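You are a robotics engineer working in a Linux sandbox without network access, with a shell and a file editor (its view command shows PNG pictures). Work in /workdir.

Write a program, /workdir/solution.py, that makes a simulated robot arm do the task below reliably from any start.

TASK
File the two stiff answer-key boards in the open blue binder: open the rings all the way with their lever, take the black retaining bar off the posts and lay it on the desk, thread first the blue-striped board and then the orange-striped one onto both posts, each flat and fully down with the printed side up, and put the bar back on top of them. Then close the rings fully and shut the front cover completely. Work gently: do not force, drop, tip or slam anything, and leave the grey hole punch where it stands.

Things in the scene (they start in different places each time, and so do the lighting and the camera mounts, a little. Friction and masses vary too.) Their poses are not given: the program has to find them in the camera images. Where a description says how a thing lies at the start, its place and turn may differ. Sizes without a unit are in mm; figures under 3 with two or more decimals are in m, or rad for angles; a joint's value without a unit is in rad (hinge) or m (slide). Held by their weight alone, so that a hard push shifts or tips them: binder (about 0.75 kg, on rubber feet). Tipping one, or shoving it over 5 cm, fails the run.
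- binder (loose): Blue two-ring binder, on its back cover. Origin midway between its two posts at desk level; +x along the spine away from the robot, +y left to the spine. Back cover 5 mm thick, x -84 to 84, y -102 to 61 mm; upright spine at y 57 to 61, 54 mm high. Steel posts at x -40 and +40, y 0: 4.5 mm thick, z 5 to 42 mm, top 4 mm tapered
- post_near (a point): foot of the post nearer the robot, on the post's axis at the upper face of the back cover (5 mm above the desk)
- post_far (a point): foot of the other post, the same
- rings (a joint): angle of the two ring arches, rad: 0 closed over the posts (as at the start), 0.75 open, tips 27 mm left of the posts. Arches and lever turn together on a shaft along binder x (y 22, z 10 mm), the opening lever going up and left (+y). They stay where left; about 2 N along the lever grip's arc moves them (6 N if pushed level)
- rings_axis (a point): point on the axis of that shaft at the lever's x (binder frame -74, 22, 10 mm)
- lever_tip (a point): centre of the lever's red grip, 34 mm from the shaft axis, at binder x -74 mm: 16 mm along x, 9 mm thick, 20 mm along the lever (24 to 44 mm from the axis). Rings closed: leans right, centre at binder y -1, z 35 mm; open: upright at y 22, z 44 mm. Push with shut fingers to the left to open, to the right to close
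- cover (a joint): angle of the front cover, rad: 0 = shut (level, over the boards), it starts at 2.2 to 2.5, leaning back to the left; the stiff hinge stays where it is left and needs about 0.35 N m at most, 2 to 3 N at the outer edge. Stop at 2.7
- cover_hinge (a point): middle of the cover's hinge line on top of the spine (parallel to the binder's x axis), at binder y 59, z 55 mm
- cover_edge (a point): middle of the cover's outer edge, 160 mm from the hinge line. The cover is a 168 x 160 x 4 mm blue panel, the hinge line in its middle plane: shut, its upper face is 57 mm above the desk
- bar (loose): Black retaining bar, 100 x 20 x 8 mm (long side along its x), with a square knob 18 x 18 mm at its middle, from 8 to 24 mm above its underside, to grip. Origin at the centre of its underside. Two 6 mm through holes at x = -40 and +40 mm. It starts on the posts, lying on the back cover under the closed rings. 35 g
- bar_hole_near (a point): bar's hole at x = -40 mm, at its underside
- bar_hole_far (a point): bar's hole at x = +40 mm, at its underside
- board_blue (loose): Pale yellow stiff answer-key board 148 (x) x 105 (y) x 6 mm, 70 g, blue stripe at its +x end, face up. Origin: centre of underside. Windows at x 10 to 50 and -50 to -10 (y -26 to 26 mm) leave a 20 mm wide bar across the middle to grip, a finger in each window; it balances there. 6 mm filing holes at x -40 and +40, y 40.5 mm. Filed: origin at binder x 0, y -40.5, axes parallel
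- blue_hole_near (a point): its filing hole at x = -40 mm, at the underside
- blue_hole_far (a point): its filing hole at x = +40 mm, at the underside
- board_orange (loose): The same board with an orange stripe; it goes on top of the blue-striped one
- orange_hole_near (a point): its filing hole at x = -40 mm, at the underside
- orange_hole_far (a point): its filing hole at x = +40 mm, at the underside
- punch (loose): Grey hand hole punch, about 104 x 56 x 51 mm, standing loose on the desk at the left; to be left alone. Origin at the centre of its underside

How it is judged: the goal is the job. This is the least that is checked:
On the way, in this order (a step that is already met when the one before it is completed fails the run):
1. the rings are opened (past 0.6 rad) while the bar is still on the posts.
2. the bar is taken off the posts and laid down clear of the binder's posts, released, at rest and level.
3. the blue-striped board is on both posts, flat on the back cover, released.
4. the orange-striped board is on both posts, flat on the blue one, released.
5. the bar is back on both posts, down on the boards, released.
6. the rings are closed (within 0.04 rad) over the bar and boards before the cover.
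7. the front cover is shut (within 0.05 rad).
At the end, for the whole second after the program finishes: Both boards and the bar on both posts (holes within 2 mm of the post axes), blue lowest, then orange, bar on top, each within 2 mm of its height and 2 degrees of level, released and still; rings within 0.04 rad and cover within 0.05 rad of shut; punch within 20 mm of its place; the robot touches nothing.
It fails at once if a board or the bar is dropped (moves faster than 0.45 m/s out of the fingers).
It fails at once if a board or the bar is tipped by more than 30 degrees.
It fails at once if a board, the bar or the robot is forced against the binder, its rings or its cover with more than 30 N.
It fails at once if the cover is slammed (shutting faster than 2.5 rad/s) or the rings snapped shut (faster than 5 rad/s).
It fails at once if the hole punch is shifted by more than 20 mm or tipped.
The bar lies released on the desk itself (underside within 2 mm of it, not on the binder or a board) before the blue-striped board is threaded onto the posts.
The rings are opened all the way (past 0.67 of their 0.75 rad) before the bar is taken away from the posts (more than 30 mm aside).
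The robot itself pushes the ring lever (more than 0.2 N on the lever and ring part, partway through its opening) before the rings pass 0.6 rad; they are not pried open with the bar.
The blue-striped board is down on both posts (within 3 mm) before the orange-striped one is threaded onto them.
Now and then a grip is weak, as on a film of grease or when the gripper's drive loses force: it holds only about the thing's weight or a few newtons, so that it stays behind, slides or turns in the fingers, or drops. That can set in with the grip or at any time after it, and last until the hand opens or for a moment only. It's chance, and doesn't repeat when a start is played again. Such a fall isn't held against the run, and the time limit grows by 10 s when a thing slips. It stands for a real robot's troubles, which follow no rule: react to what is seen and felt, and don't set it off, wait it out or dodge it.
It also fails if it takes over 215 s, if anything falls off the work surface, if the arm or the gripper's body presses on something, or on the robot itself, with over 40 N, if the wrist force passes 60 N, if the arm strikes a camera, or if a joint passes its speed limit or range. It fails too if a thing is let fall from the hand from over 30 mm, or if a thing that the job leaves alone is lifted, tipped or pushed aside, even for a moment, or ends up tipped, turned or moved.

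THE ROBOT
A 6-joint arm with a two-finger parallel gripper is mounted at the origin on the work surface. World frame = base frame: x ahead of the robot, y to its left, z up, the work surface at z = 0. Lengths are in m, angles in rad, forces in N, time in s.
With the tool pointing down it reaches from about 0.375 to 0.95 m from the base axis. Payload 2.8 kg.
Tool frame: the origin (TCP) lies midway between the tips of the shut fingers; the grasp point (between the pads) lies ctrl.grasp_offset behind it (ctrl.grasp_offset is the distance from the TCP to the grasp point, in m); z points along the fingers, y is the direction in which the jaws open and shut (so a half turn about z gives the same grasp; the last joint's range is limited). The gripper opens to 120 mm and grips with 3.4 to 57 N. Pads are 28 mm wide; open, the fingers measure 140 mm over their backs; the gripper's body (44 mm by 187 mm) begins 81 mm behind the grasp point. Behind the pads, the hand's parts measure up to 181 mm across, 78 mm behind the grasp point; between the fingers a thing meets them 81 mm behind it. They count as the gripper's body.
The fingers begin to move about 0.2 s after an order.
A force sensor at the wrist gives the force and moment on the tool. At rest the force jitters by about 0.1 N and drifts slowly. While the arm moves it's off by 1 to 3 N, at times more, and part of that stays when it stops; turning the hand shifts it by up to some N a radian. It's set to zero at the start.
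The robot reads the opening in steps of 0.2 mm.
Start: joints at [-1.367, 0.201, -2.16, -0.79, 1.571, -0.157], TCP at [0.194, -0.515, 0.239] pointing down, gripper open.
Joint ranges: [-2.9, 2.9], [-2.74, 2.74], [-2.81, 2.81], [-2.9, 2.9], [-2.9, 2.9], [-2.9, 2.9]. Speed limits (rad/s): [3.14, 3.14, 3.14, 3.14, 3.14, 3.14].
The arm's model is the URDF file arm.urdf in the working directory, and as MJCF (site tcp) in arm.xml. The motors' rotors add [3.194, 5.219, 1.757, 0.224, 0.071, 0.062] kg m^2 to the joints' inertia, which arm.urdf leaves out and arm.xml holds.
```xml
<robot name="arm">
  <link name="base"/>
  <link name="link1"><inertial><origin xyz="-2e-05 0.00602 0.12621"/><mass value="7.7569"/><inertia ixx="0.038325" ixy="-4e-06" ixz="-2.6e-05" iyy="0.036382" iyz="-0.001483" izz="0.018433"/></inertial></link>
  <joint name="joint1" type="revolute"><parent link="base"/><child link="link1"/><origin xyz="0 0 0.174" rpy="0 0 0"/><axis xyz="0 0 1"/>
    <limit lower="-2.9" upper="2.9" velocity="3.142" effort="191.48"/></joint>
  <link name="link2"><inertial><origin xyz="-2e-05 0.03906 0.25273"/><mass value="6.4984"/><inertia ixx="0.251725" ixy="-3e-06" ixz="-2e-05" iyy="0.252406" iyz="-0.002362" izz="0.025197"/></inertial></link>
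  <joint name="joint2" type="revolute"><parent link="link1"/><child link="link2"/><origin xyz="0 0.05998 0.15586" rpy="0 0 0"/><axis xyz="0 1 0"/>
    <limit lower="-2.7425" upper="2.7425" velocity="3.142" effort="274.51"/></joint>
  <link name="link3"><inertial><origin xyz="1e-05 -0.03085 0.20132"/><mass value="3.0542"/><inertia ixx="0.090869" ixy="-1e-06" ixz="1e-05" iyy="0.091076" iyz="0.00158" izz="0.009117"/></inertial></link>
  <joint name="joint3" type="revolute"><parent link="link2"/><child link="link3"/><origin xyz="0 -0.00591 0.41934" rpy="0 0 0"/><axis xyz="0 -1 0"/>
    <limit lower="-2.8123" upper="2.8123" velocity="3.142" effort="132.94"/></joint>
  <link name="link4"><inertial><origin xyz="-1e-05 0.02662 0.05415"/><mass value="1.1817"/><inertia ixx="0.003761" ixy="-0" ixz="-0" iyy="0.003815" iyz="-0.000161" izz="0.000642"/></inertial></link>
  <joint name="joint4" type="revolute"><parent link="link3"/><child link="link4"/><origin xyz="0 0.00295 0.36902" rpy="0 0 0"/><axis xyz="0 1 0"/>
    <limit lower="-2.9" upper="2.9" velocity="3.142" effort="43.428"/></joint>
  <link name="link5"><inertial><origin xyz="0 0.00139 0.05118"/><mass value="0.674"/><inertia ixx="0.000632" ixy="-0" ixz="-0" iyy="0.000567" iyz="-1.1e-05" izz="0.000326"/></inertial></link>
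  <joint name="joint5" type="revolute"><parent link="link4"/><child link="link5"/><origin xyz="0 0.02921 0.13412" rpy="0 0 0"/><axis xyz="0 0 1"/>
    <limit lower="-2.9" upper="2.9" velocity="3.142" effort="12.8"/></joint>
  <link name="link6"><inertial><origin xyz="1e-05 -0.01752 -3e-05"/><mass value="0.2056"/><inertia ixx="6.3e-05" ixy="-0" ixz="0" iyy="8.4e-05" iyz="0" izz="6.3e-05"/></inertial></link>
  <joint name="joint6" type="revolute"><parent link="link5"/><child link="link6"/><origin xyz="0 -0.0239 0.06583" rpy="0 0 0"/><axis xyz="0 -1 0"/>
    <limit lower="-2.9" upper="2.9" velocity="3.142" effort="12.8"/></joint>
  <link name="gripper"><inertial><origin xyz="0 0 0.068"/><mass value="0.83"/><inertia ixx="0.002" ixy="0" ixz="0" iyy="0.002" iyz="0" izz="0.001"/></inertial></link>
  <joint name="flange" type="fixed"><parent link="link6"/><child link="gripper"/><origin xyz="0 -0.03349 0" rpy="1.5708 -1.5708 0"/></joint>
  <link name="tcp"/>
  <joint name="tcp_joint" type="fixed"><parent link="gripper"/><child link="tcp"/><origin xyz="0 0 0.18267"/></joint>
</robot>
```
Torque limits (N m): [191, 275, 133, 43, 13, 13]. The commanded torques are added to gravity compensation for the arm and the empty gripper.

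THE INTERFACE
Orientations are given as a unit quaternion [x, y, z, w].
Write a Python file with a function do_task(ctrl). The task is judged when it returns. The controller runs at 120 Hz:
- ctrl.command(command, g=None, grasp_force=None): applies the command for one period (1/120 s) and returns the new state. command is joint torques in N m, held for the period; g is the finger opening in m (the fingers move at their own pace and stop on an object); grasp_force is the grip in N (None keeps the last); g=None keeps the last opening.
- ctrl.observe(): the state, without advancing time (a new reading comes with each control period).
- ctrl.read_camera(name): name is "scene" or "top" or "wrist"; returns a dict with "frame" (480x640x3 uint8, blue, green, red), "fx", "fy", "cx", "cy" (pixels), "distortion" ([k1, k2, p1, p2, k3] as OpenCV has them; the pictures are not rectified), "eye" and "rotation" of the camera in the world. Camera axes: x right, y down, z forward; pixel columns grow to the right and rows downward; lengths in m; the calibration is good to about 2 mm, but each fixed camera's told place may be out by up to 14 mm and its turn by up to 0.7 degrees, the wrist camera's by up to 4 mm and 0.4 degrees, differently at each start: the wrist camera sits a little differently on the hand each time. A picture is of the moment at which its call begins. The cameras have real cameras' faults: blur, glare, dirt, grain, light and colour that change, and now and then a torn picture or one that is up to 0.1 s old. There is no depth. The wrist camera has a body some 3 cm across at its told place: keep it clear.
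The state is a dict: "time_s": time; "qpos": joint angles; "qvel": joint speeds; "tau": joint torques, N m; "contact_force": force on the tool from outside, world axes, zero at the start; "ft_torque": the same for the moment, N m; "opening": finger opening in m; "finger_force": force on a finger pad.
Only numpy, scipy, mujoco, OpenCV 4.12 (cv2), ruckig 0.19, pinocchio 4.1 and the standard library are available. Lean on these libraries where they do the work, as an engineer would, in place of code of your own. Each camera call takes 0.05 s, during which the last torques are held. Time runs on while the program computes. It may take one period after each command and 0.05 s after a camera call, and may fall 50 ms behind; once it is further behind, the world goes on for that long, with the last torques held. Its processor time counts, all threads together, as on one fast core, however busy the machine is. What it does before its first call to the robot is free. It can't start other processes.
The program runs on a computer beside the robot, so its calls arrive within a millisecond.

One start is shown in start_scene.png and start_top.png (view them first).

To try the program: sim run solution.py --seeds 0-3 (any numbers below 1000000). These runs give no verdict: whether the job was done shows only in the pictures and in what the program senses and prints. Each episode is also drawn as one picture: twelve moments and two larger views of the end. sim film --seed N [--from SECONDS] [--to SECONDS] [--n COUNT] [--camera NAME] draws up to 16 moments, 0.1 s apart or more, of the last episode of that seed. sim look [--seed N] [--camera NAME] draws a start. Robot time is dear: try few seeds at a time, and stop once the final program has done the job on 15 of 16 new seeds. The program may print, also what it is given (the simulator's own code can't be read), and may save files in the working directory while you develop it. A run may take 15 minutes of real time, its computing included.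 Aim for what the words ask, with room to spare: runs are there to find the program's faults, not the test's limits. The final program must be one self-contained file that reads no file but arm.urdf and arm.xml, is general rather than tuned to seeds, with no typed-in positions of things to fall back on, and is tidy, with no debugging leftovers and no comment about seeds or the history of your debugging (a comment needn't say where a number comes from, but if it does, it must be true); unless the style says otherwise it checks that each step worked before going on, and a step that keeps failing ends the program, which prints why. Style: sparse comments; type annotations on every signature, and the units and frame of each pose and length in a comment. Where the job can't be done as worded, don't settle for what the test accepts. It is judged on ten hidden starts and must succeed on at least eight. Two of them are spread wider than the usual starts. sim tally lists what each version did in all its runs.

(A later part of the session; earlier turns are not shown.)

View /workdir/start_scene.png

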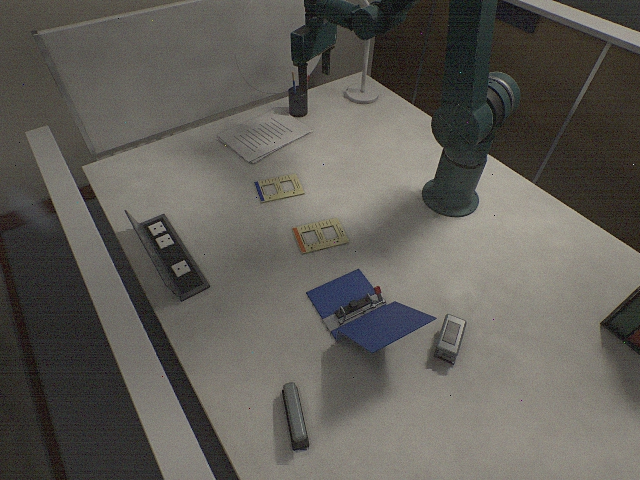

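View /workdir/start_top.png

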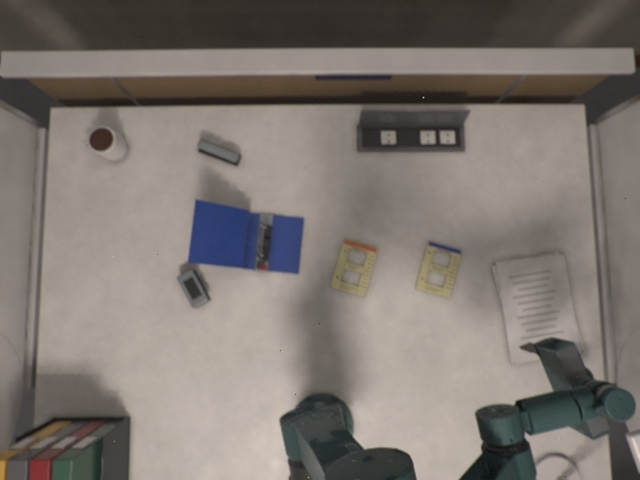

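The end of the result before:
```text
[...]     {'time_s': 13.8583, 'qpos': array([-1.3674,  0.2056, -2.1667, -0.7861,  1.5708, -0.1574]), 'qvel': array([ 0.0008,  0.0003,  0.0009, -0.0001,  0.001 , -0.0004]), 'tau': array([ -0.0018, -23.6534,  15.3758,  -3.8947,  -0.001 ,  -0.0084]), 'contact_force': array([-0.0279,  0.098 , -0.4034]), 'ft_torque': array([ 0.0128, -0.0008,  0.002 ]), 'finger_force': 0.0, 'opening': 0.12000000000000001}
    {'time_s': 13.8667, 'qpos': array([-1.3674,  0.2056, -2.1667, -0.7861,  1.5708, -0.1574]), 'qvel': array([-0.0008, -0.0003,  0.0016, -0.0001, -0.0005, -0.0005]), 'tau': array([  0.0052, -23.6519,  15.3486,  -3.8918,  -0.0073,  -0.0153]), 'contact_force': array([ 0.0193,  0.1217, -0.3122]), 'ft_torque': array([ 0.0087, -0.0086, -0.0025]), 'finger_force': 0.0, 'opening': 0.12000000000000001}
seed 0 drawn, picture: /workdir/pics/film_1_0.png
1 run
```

```bash
cd /workdir; cat > p1.py <<'E'
import numpy as np, mujoco, cv2, pickle
from scipy.spatial.transform import Rotation as Rot
np.set_printoptions(precision=4,suppress=True,linewidth=150)
m=mujoco.MjModel.from_xml_path('arm.xml'); m.opt.gravity[:]=0; d=mujoco.MjData(m)
DT=1/120
def fk(q):
    d.qpos[:]=q; mujoco.mj_kinematics(m,d); mujoco.mj_comPos(m,d)
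    J=np.zeros((6,6)); mujoco.mj_jacSite(m,d,J[:3],J[3:],0)
    return d.site_xpos[0].copy(), d.site_xmat[0].reshape(3,3).copy(),J
def ik(p,R,q):
    q=q.copy()
    for i in range(60):
        a,B,J=fk(q); e=np.r_[p-a,Rot.from_matrix(R@B.T).as_rotvec()]
        dq=np.linalg.solve(J,e); q+=dq*min(1,.3/max(abs(dq).max(),1e-9))
        if abs(e).max()<1e-7: break
    return q
def inv(q,v,a):
    d.qpos[:]=q; d.qvel[:]=v; d.qacc[:]=a; mujoco.mj_inverse(m,d); return d.qfrc_inverse.copy()
def down(yaw): 
    c,s=np.cos(yaw),np.sin(yaw); return np.array([[c,s,0],[s,-c,0],[0,0,-1.]])
def do_task(ctrl):
    log=[];pics=[]
    S=dict(s=ctrl.observe(),I=np.zeros(6)); S['q']=S['s']['qpos'].copy()
    w=32
    def step(q,v,a,g=None):
        s=S['s']; e=q-s['qpos']; S['I']+=e*DT*w*w*8
        t=inv(s['qpos'],v,a+w*w*e+1.6*w*(v-s['qvel'])+S['I'])
        S['s']=n=ctrl.command(t,g=g); S['q']=q
        log.append(np.r_[s['time_s'],q,v,a,s['qpos'],s['qvel'],t,n['tau'],s['contact_force'],s['ft_torque'],s['opening'],s['finger_force']])
    def go(p,yaw,T,g=None):
        q0=S['q'];q1=ik(np.array(p),down(yaw),q0);n=int(T/DT)
        for k in range(1,n+1):
            u=k/n; step(q0+(q1-q0)*(10*u**3-15*u**4+6*u**5),(q1-q0)*30*(u*u-2*u**3+u**4)/T,(q1-q0)*60*(u-3*u*u+2*u**3)/T/T,g)
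        for k in range(40): step(q1,np.zeros(6),np.zeros(6))
        print(p,(fk(S['s']['qpos'])[0]-p)*1e3,q1)
    def snap(n):
        c=ctrl.read_camera(n); c['q']=S['s']['qpos'];c['name']=n; pics.append(c); S['s']=ctrl.observe()
        if n=='wrist':
            p,R,_=fk(c['q']); print('   ',R.T@(c['eye']-p)*1e3,Rot.from_matrix(R.T@Rot.from_quat(c['rotation']).as_matrix()).as_rotvec())
    snap('top');snap('scene');snap('wrist')
    H=np.pi/2
    go([.52,-.3,.2],0,2.5);snap('wrist')
    go([.52,-.35,.1],H,2);snap('wrist')
    go([.52,-.1,.1],H,1.5,0.04);snap('wrist')
    go([.52,-.1,.04],H,1.5);snap('wrist')
    go([.52,-.1,.2],H,1.0,0.0);snap('wrist')
    go([.54,.13,.2],H,1.5);snap('wrist')
    go([.54,.12,.12],H,1.5);snap('wrist')
    go([.54,.09,.09],H,3);snap('wrist');snap('scene')
    go([.545,.09,.09],H,1);go([.545,.095,.09],H,1);go([.545,.095,.1],H,1)
    go([.52,.13,.22],H,1.5);go([.52,.13,.22],0,1.5);snap('wrist')
    go([.54,.15,.22],-H,1.5);snap('wrist')
    pickle.dump((np.array(log),pics),open('d/p1.pkl','wb'))
E
sim run p1.py --seeds 0; python3 -c "
import pickle,cv2,numpy as np
l,p=pickle.load(open('d/p1.pkl','rb'))
I=[c['frame'] for c in p[3:]]
I=[i for i in I]+[I[0]*0]*(12-len(I))
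cv2.imwrite('m.png',np.vstack([np.hstack(I[k:k+3]) for k in (0,3,6,9)]))"
```

View /workdir/m.png

```text
seed 0: ran (28.67 s)
  peaks (forces smoothed over 0.04 s; joint_speed as a share of its limit): {'wrist_N': 2.3, 'joint_speed': 0.64}
  printed:
        [  72.3235   22.0969 -162.9213] [-0.2052 -0.2045  1.5605]
    [0.52, -0.3, 0.2] [0.0303 0.0034 0.0041] [-0.6674  0.3753 -2.0566 -0.8612  1.5708 -0.6674]
        [  72.3268   22.0883 -162.9197] [-0.2052 -0.2045  1.5605]
    [0.52, -0.35, 0.1] [ 0.0261 -0.0377 -0.0017] [-0.7304  0.6373 -2.0213 -1.0878  1.5708 -2.3012]
        [  72.3262   22.0946 -162.9211] [-0.2052 -0.2045  1.5605]
    [0.52, -0.1, 0.1] [-0.0087  0.0733 -0.0086] [-0.3536  0.5286 -2.3074 -1.2651  1.5708 -1.9244]
        [  72.3208   22.0939 -162.9202] [-0.2052 -0.2045  1.5605]
    [0.52, -0.1, 0.04] [0.0541 0.0514 0.0196] [-0.3536  0.7166 -2.2971 -1.4429  1.5708 -1.9244]
        [  72.3203   22.0915 -162.9218] [-0.2052 -0.2045  1.5605]
    [0.52, -0.1, 0.2] [-0.111   0.1052  0.0638] [-0.3536  0.2473 -2.256  -0.9326  1.5708 -1.9244]
        [  72.3282   22.09   -162.9166] [-0.2052 -0.2045  1.5605]
    [0.54, 0.13, 0.2] [0.0281 0.0828 0.0094] [ 0.0804  0.2949 -2.1846 -0.9087  1.5708 -1.4904]
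        [  72.3226   22.0912 -162.9235] [-0.2052 -0.2045  1.5605]
    [0.54, 0.12, 0.12] [ 0.017   0.0097 -0.0029] [ 0.0621  0.4962 -2.2362 -1.1617  1.5708 -1.5087]
        [  72.3182   22.0949 -162.9193] [-0.2052 -0.2045  1.5605]
    [0.54, 0.09, 0.09] [0.0385 0.0054 0.0237] [ 0.007   0.5759 -2.2565 -1.2615  1.5708 -1.5638]
        [  72.3219   22.0895 -162.9119] [-0.2052 -0.2045  1.5605]
    [0.545, 0.09, 0.09] [-0.0046 -0.1884 -0.0282] [ 0.0069  0.5806 -2.2423 -1.252   1.5708 -1.5639]
    [0.545, 0.095, 0.09] [ 0.212  -0.0208 -0.0198] [ 0.0161  0.5814 -2.2398 -1.2504  1.5708 -1.5547]
    [0.545, 0.095, 0.1] [-0.0303 -0.0115  0.0025] [ 0.0161  0.5527 -2.2394 -1.2213  1.5708 -1.5547]
    [0.52, 0.13, 0.22] [-0.0813  0.0115 -0.0123] [ 0.0834  0.2124 -2.2187 -0.8603  1.5708 -1.4874]
    [0.52, 0.13, 0.22] [-0.0751  0.0151 -0.0038] [ 0.0834  0.2124 -2.2187 -0.8603  1.5708  0.0834]
        [  72.3236   22.0964 -162.9177] [-0.2052 -0.2045  1.5605]
    [0.54, 0.15, 0.22] [0.0425 0.0054 0.03  ] [ 0.1165  0.26   -2.1518 -0.841   1.5708  1.6873]
        [  72.3207   22.095  -162.9199] [-0.2052 -0.2045  1.5605]
seed 0 drawn, picture: /workdir/pics/film_2_0.png
1 run
```

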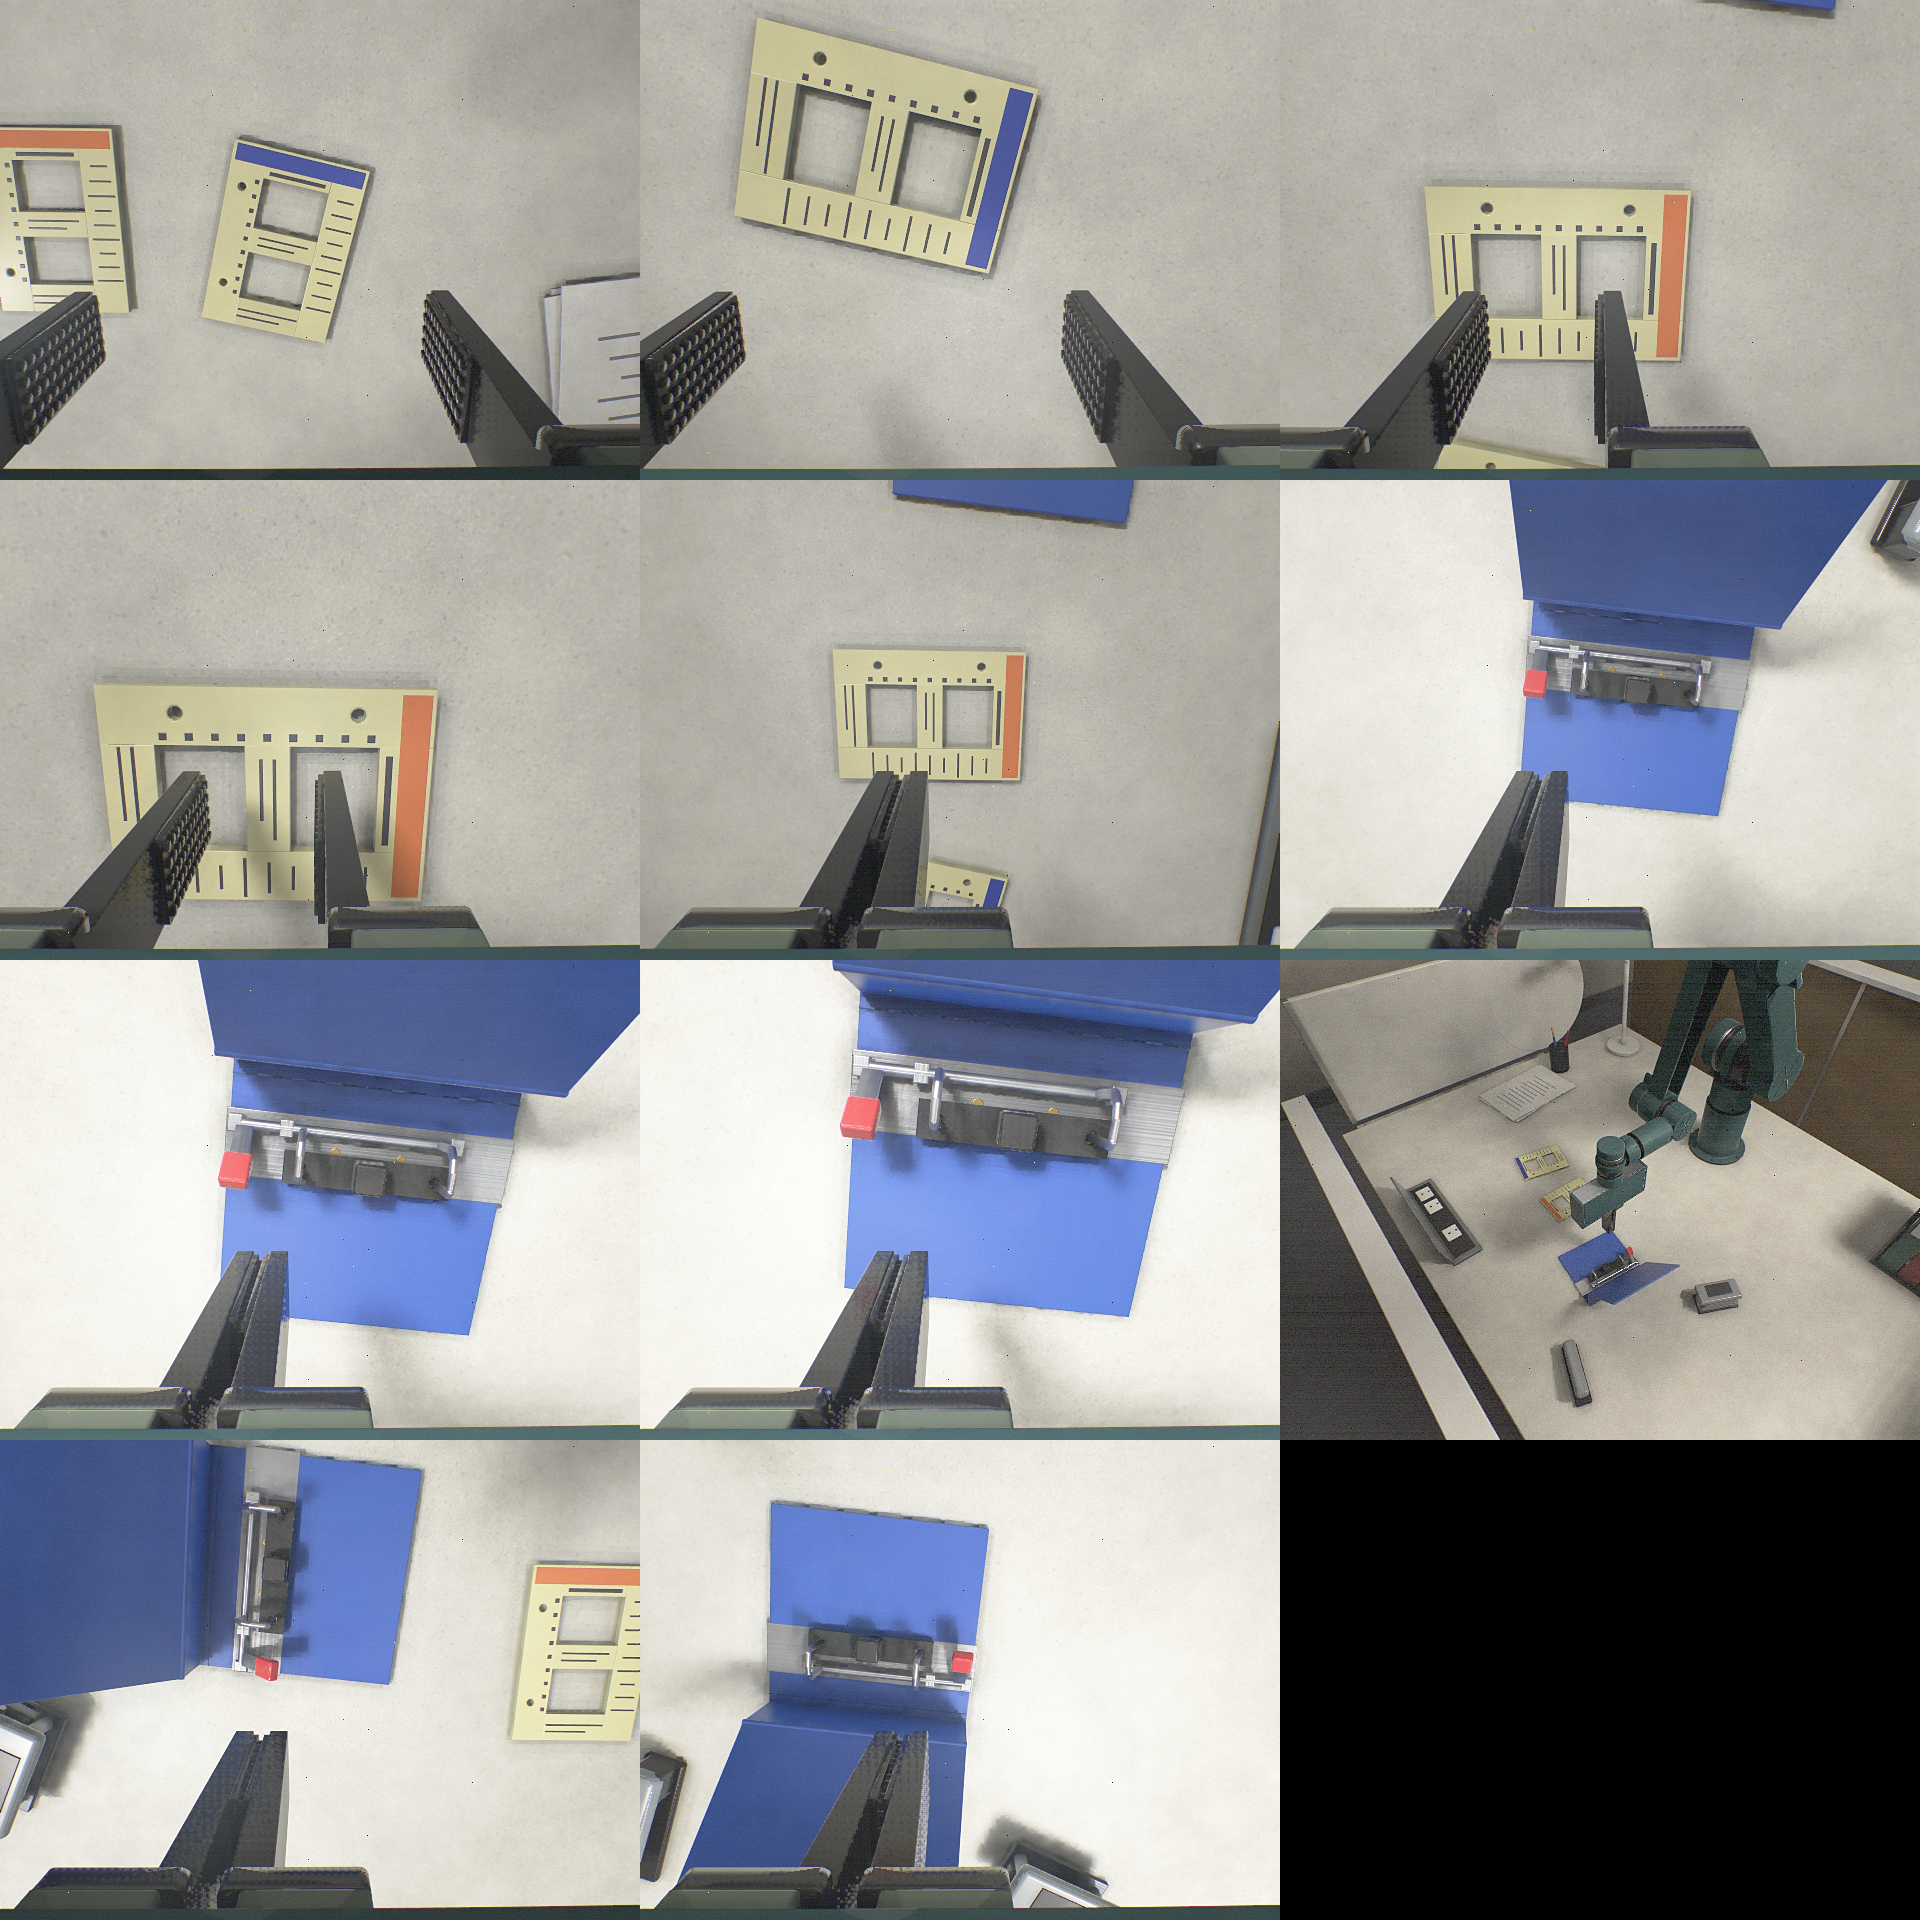

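```bash
cd /workdir; cat > plot.py <<'E'
import numpy as np, cv2
def plot(panels,fn='m.png',W=1600,H=220):
    out=[]
    for name,x,ys,*mode in panels:
        ys=np.atleast_2d(np.array(ys).T); im=np.full((H,W,3),255,np.uint8)
        lo,hi=ys.min(),ys.max()+1e-12; X=((x-x.min())/(np.ptp(x)+1e-12)*(W-1))
        for y,c in zip(ys,[(0,0,255),(0,160,0),(255,0,0),(0,0,0),(200,0,200),(0,180,220)]):
            P=np.c_[X,(H-5)-(y-lo)/(hi-lo)*(H-25)].astype(np.int32)
            if mode:
                for p in P: cv2.circle(im,tuple(map(int,p)),1,c)
            else: cv2.polylines(im,[P],False,c)
        y0=int((H-5)-(0-lo)/(hi-lo)*(H-25)); cv2.line(im,(0,y0),(W,y0),(190,190,190))
        cv2.putText(im,f'{name} y[{lo:.4g},{hi:.4g}] x[{x.min():.4g},{x.max():.4g}]',(5,14),0,.5,(0,0,0)); im[-1]=0; out.append(im)
    cv2.imwrite(fn,np.vstack(out))
E
cat > a1.py <<'E'
from p1 import *; from plot import plot
l,p=pickle.load(open('d/p1.pkl','rb'))
t=l[:,0];q,v,a,qm,vm,u,tau=[l[:,1+6*i:7+6*i] for i in range(7)];F=l[:,43:46]
e=np.array([fk(x)[0]-fk(y)[0] for x,y in zip(qm,q)])*1e3
acc=np.gradient(vm,axis=0)/DT
fr=u-np.array([inv(x,y,z) for x,y,z in zip(qm,vm,acc)])
plot([('e',t,e),('F',t,F),('open',t,l[:,49])]+[(f'fr{j}',vm[:,j],fr[:,j],1) for j in range(6)])
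for j in range(6):
    k=abs(vm[:,j])>.01
    if k.sum()>10: print(j,np.linalg.lstsq(np.c_[np.sign(vm[k,j]),vm[k,j],np.ones(k.sum()),acc[k,j]],fr[k,j])[0])
print(np.diff(t).max(), np.std(np.diff(qm[-30:],axis=0),axis=0),vm[-30:].std(0))
E
python3 a1.py
```

View /workdir/m.png

```text
0 [10.0323  5.0814  0.0168  0.0108]
1 [17.4223  9.4121 -0.0319  0.135 ]
2 [7.9804 2.9762 0.0544 0.2389]
3 [2.9809 0.953  0.0011 0.0031]
5 [ 0.7772  0.44   -0.      0.0021]
0.10839999999999961 [0. 0. 0. 0. 0. 0.] [0.0005 0.0005 0.0004 0.0004 0.0004 0.0004]
```

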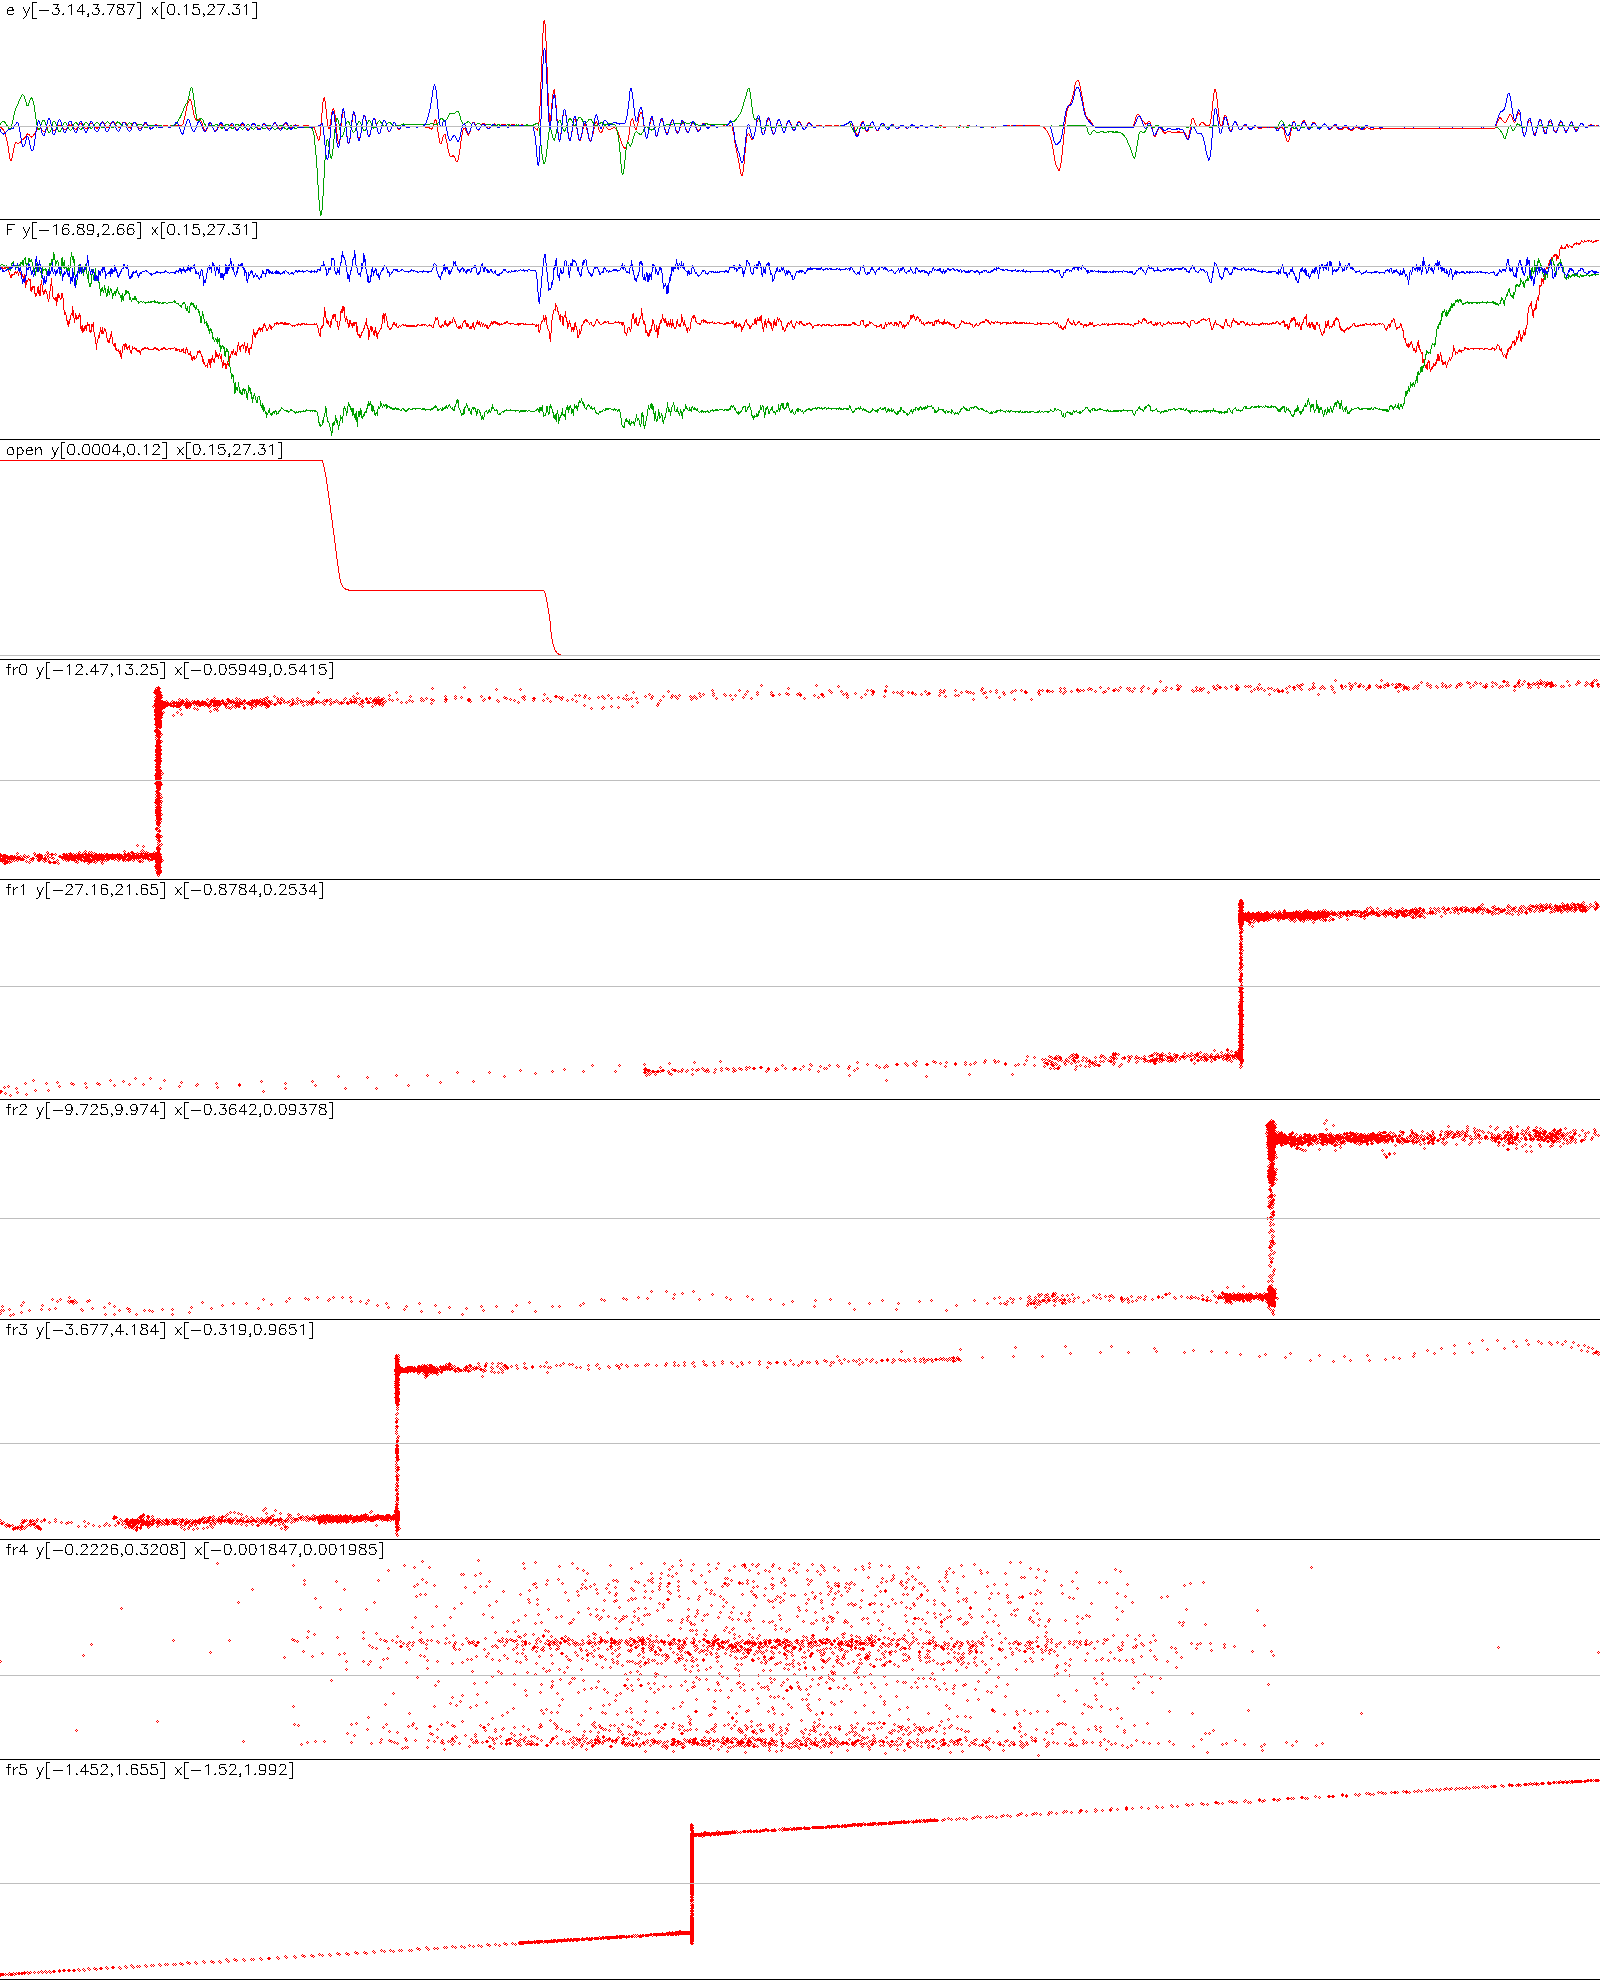

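```bash
cd /workdir; cat > a2.py <<'E'
from p1 import *; from plot import plot
l,p=pickle.load(open('d/p1.pkl','rb'))
t=l[:,0];q,v,a,qm,vm,u,tau=[l[:,1+6*i:7+6*i] for i in range(7)];F=l[:,43:46]
N=len(t)
dv=np.r_[np.diff(vm,axis=0)/DT,np.zeros((1,6))]
dq=np.r_[np.diff(qm,axis=0)/DT,np.zeros((1,6))]
ddq=np.r_[np.zeros((1,6)),np.diff(dq,axis=0)/DT]
Ma=np.array([inv(x,y,z) for x,y,z in zip(qm,vm,dv)])
for j in (0,1,2,3,5):
    k=np.array([i for i in range(8,N-8) if (abs(vm[i-6:i+4,j])>.01).all() and t[i+4]-t[i-6]<10.5*DT])
    A=np.c_[np.array([u[k-s,j] for s in range(-1,5)]).T,np.sign(vm[k,j]),vm[k,j]]
    x=np.linalg.lstsq(A,Ma[k,j])[0];print(j,x,np.std(A@x-Ma[k,j]))
    A=np.array([dq[k-s,j] for s in range(-1,5)]).T;print('  v',np.linalg.lstsq(A,vm[k,j])[0])
k=(t>5.4)&(t<7)
plot([('e',t[k],(qm-q)[k]),('u',t[k],u[k]),('tau',t[k],tau[k]-tau[k].mean(0)),('v',t[k],(vm-v)[k]),('F',t[k],F[k]-F[k].mean(0))])
E
python3 a2.py
```

View /workdir/m.png

```text
0 [-0.9208  2.725  -0.3918 -0.6611 -0.2415  0.4722 -9.8397 -5.1887] 0.2790121009107106
  v [ 0.8325  0.3189 -0.3362 -0.4983  0.0396  0.6418]
1 [ -0.615    2.6854  -0.5988  -0.883   -0.3229   0.7056 -16.8669  -9.6311] 0.5348536783088935
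  v [ 1.0885  0.3574 -0.5796 -0.8156  0.0353  0.9093]
2 [-0.5861  2.6374 -0.7915 -1.0244 -0.2713  0.8272 -6.3865 -2.0432] 0.2689697407185475
  v [ 1.2773  0.2316 -0.7978 -0.814   0.1353  0.9716]
3 [-0.6779  2.5817 -0.88   -1.0043 -0.0897  0.7383 -1.9978 -0.6439] 0.04881031453647139
  v [ 1.0432  0.0658 -0.5172 -0.3208  0.2456  0.4835]
5 [-1.3365  2.5837  0.1176 -0.0583 -0.1795 -0.1579 -0.7527 -0.429 ] 0.0023524038860719384
  v [ 0.1383  0.2938  0.372   0.2192  0.0303 -0.0645]
```

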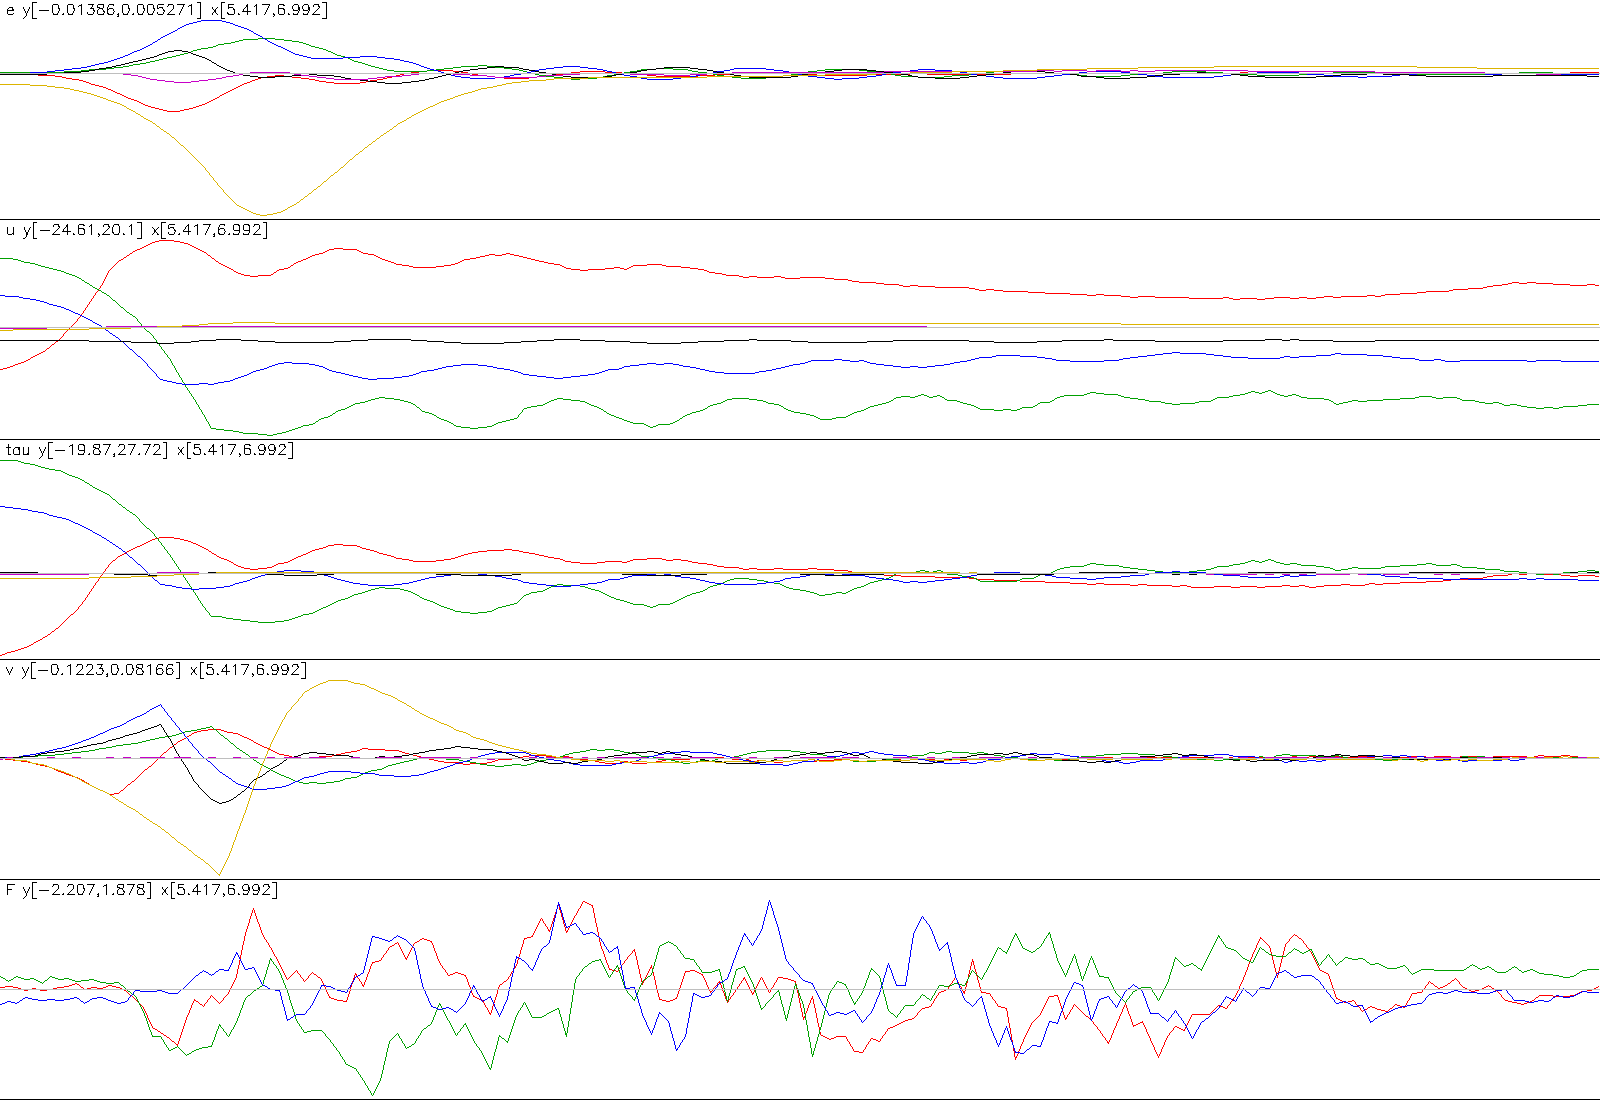

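```bash
cd /workdir; cat > a3.py <<'E'
from p1 import *; from plot import plot
from scipy.signal import savgol_filter as sg
l,p=pickle.load(open('d/p1.pkl','rb'))
t=l[:,0];q,v,a,qm,vm,u,tau=[l[:,1+6*i:7+6*i] for i in range(7)];F=l[:,43:46]
m.dof_armature[:]=0; m.opt.gravity[2]=-9.81
N=len(t)
th=np.vstack([np.zeros(6),np.cumsum((vm[1:]+vm[:-1])/2*DT,0)])
qd=sg(qm,7,3,deriv=1,delta=DT,axis=0);qdd=sg(qm,7,4,deriv=2,delta=DT,axis=0)
T=np.array([inv(*x) for x in zip(qm,qd,qdd)])
D=th-qm+qm[0]
from scipy.ndimage import gaussian_filter1d as gf
hp=lambda x: gf(x,1,axis=0)-gf(x,30,axis=0)
for j in range(6):
    A=np.c_[hp(D[:,j]),hp(vm[:,j]-qd[:,j])];x=np.linalg.lstsq(A,hp(T[:,j]))[0];print(j,x,np.std(A@x-hp(T[:,j])),np.std(hp(T[:,j])))
    print('   ',np.polyfit(T[:,j],D[:,j],1)[0]**-1)
k=(t>5.4)&(t<7)
plot([(f'v{j}',t[k],np.c_[(vm-v)[k,j],(qd-v)[k,j]]) for j in range(4)]+[(f'D{j}',t,np.c_[D[:,j],(T[:,j]-T[0,j])/[5300,5300,2300,970][j]]) for j in range(4)])
E
python3 a3.py
```

View /workdir/m.png

```text
0 [3198.0013   28.1577] 0.05511708326767181 0.2658589848453972
    2142.9228070998265
1 [4524.1925   43.7713] 0.07699110295501183 0.7709604641291384
    3833.5615896907034
2 [2348.2805   18.4214] 0.04403944986404933 0.33596274493098677
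    2533.169574514984
3 [757.766    3.9002] 0.04701137013381222 0.10453199875271842
    -10345.27835985146
4 [210.6501   1.009 ] 0.0029417141727282573 0.012873321487227606
    238.49503589108159
5 [ 1.0788 -0.0182] 0.00046342065869726257 0.0005784657414182821
    0.5196778249149282
```

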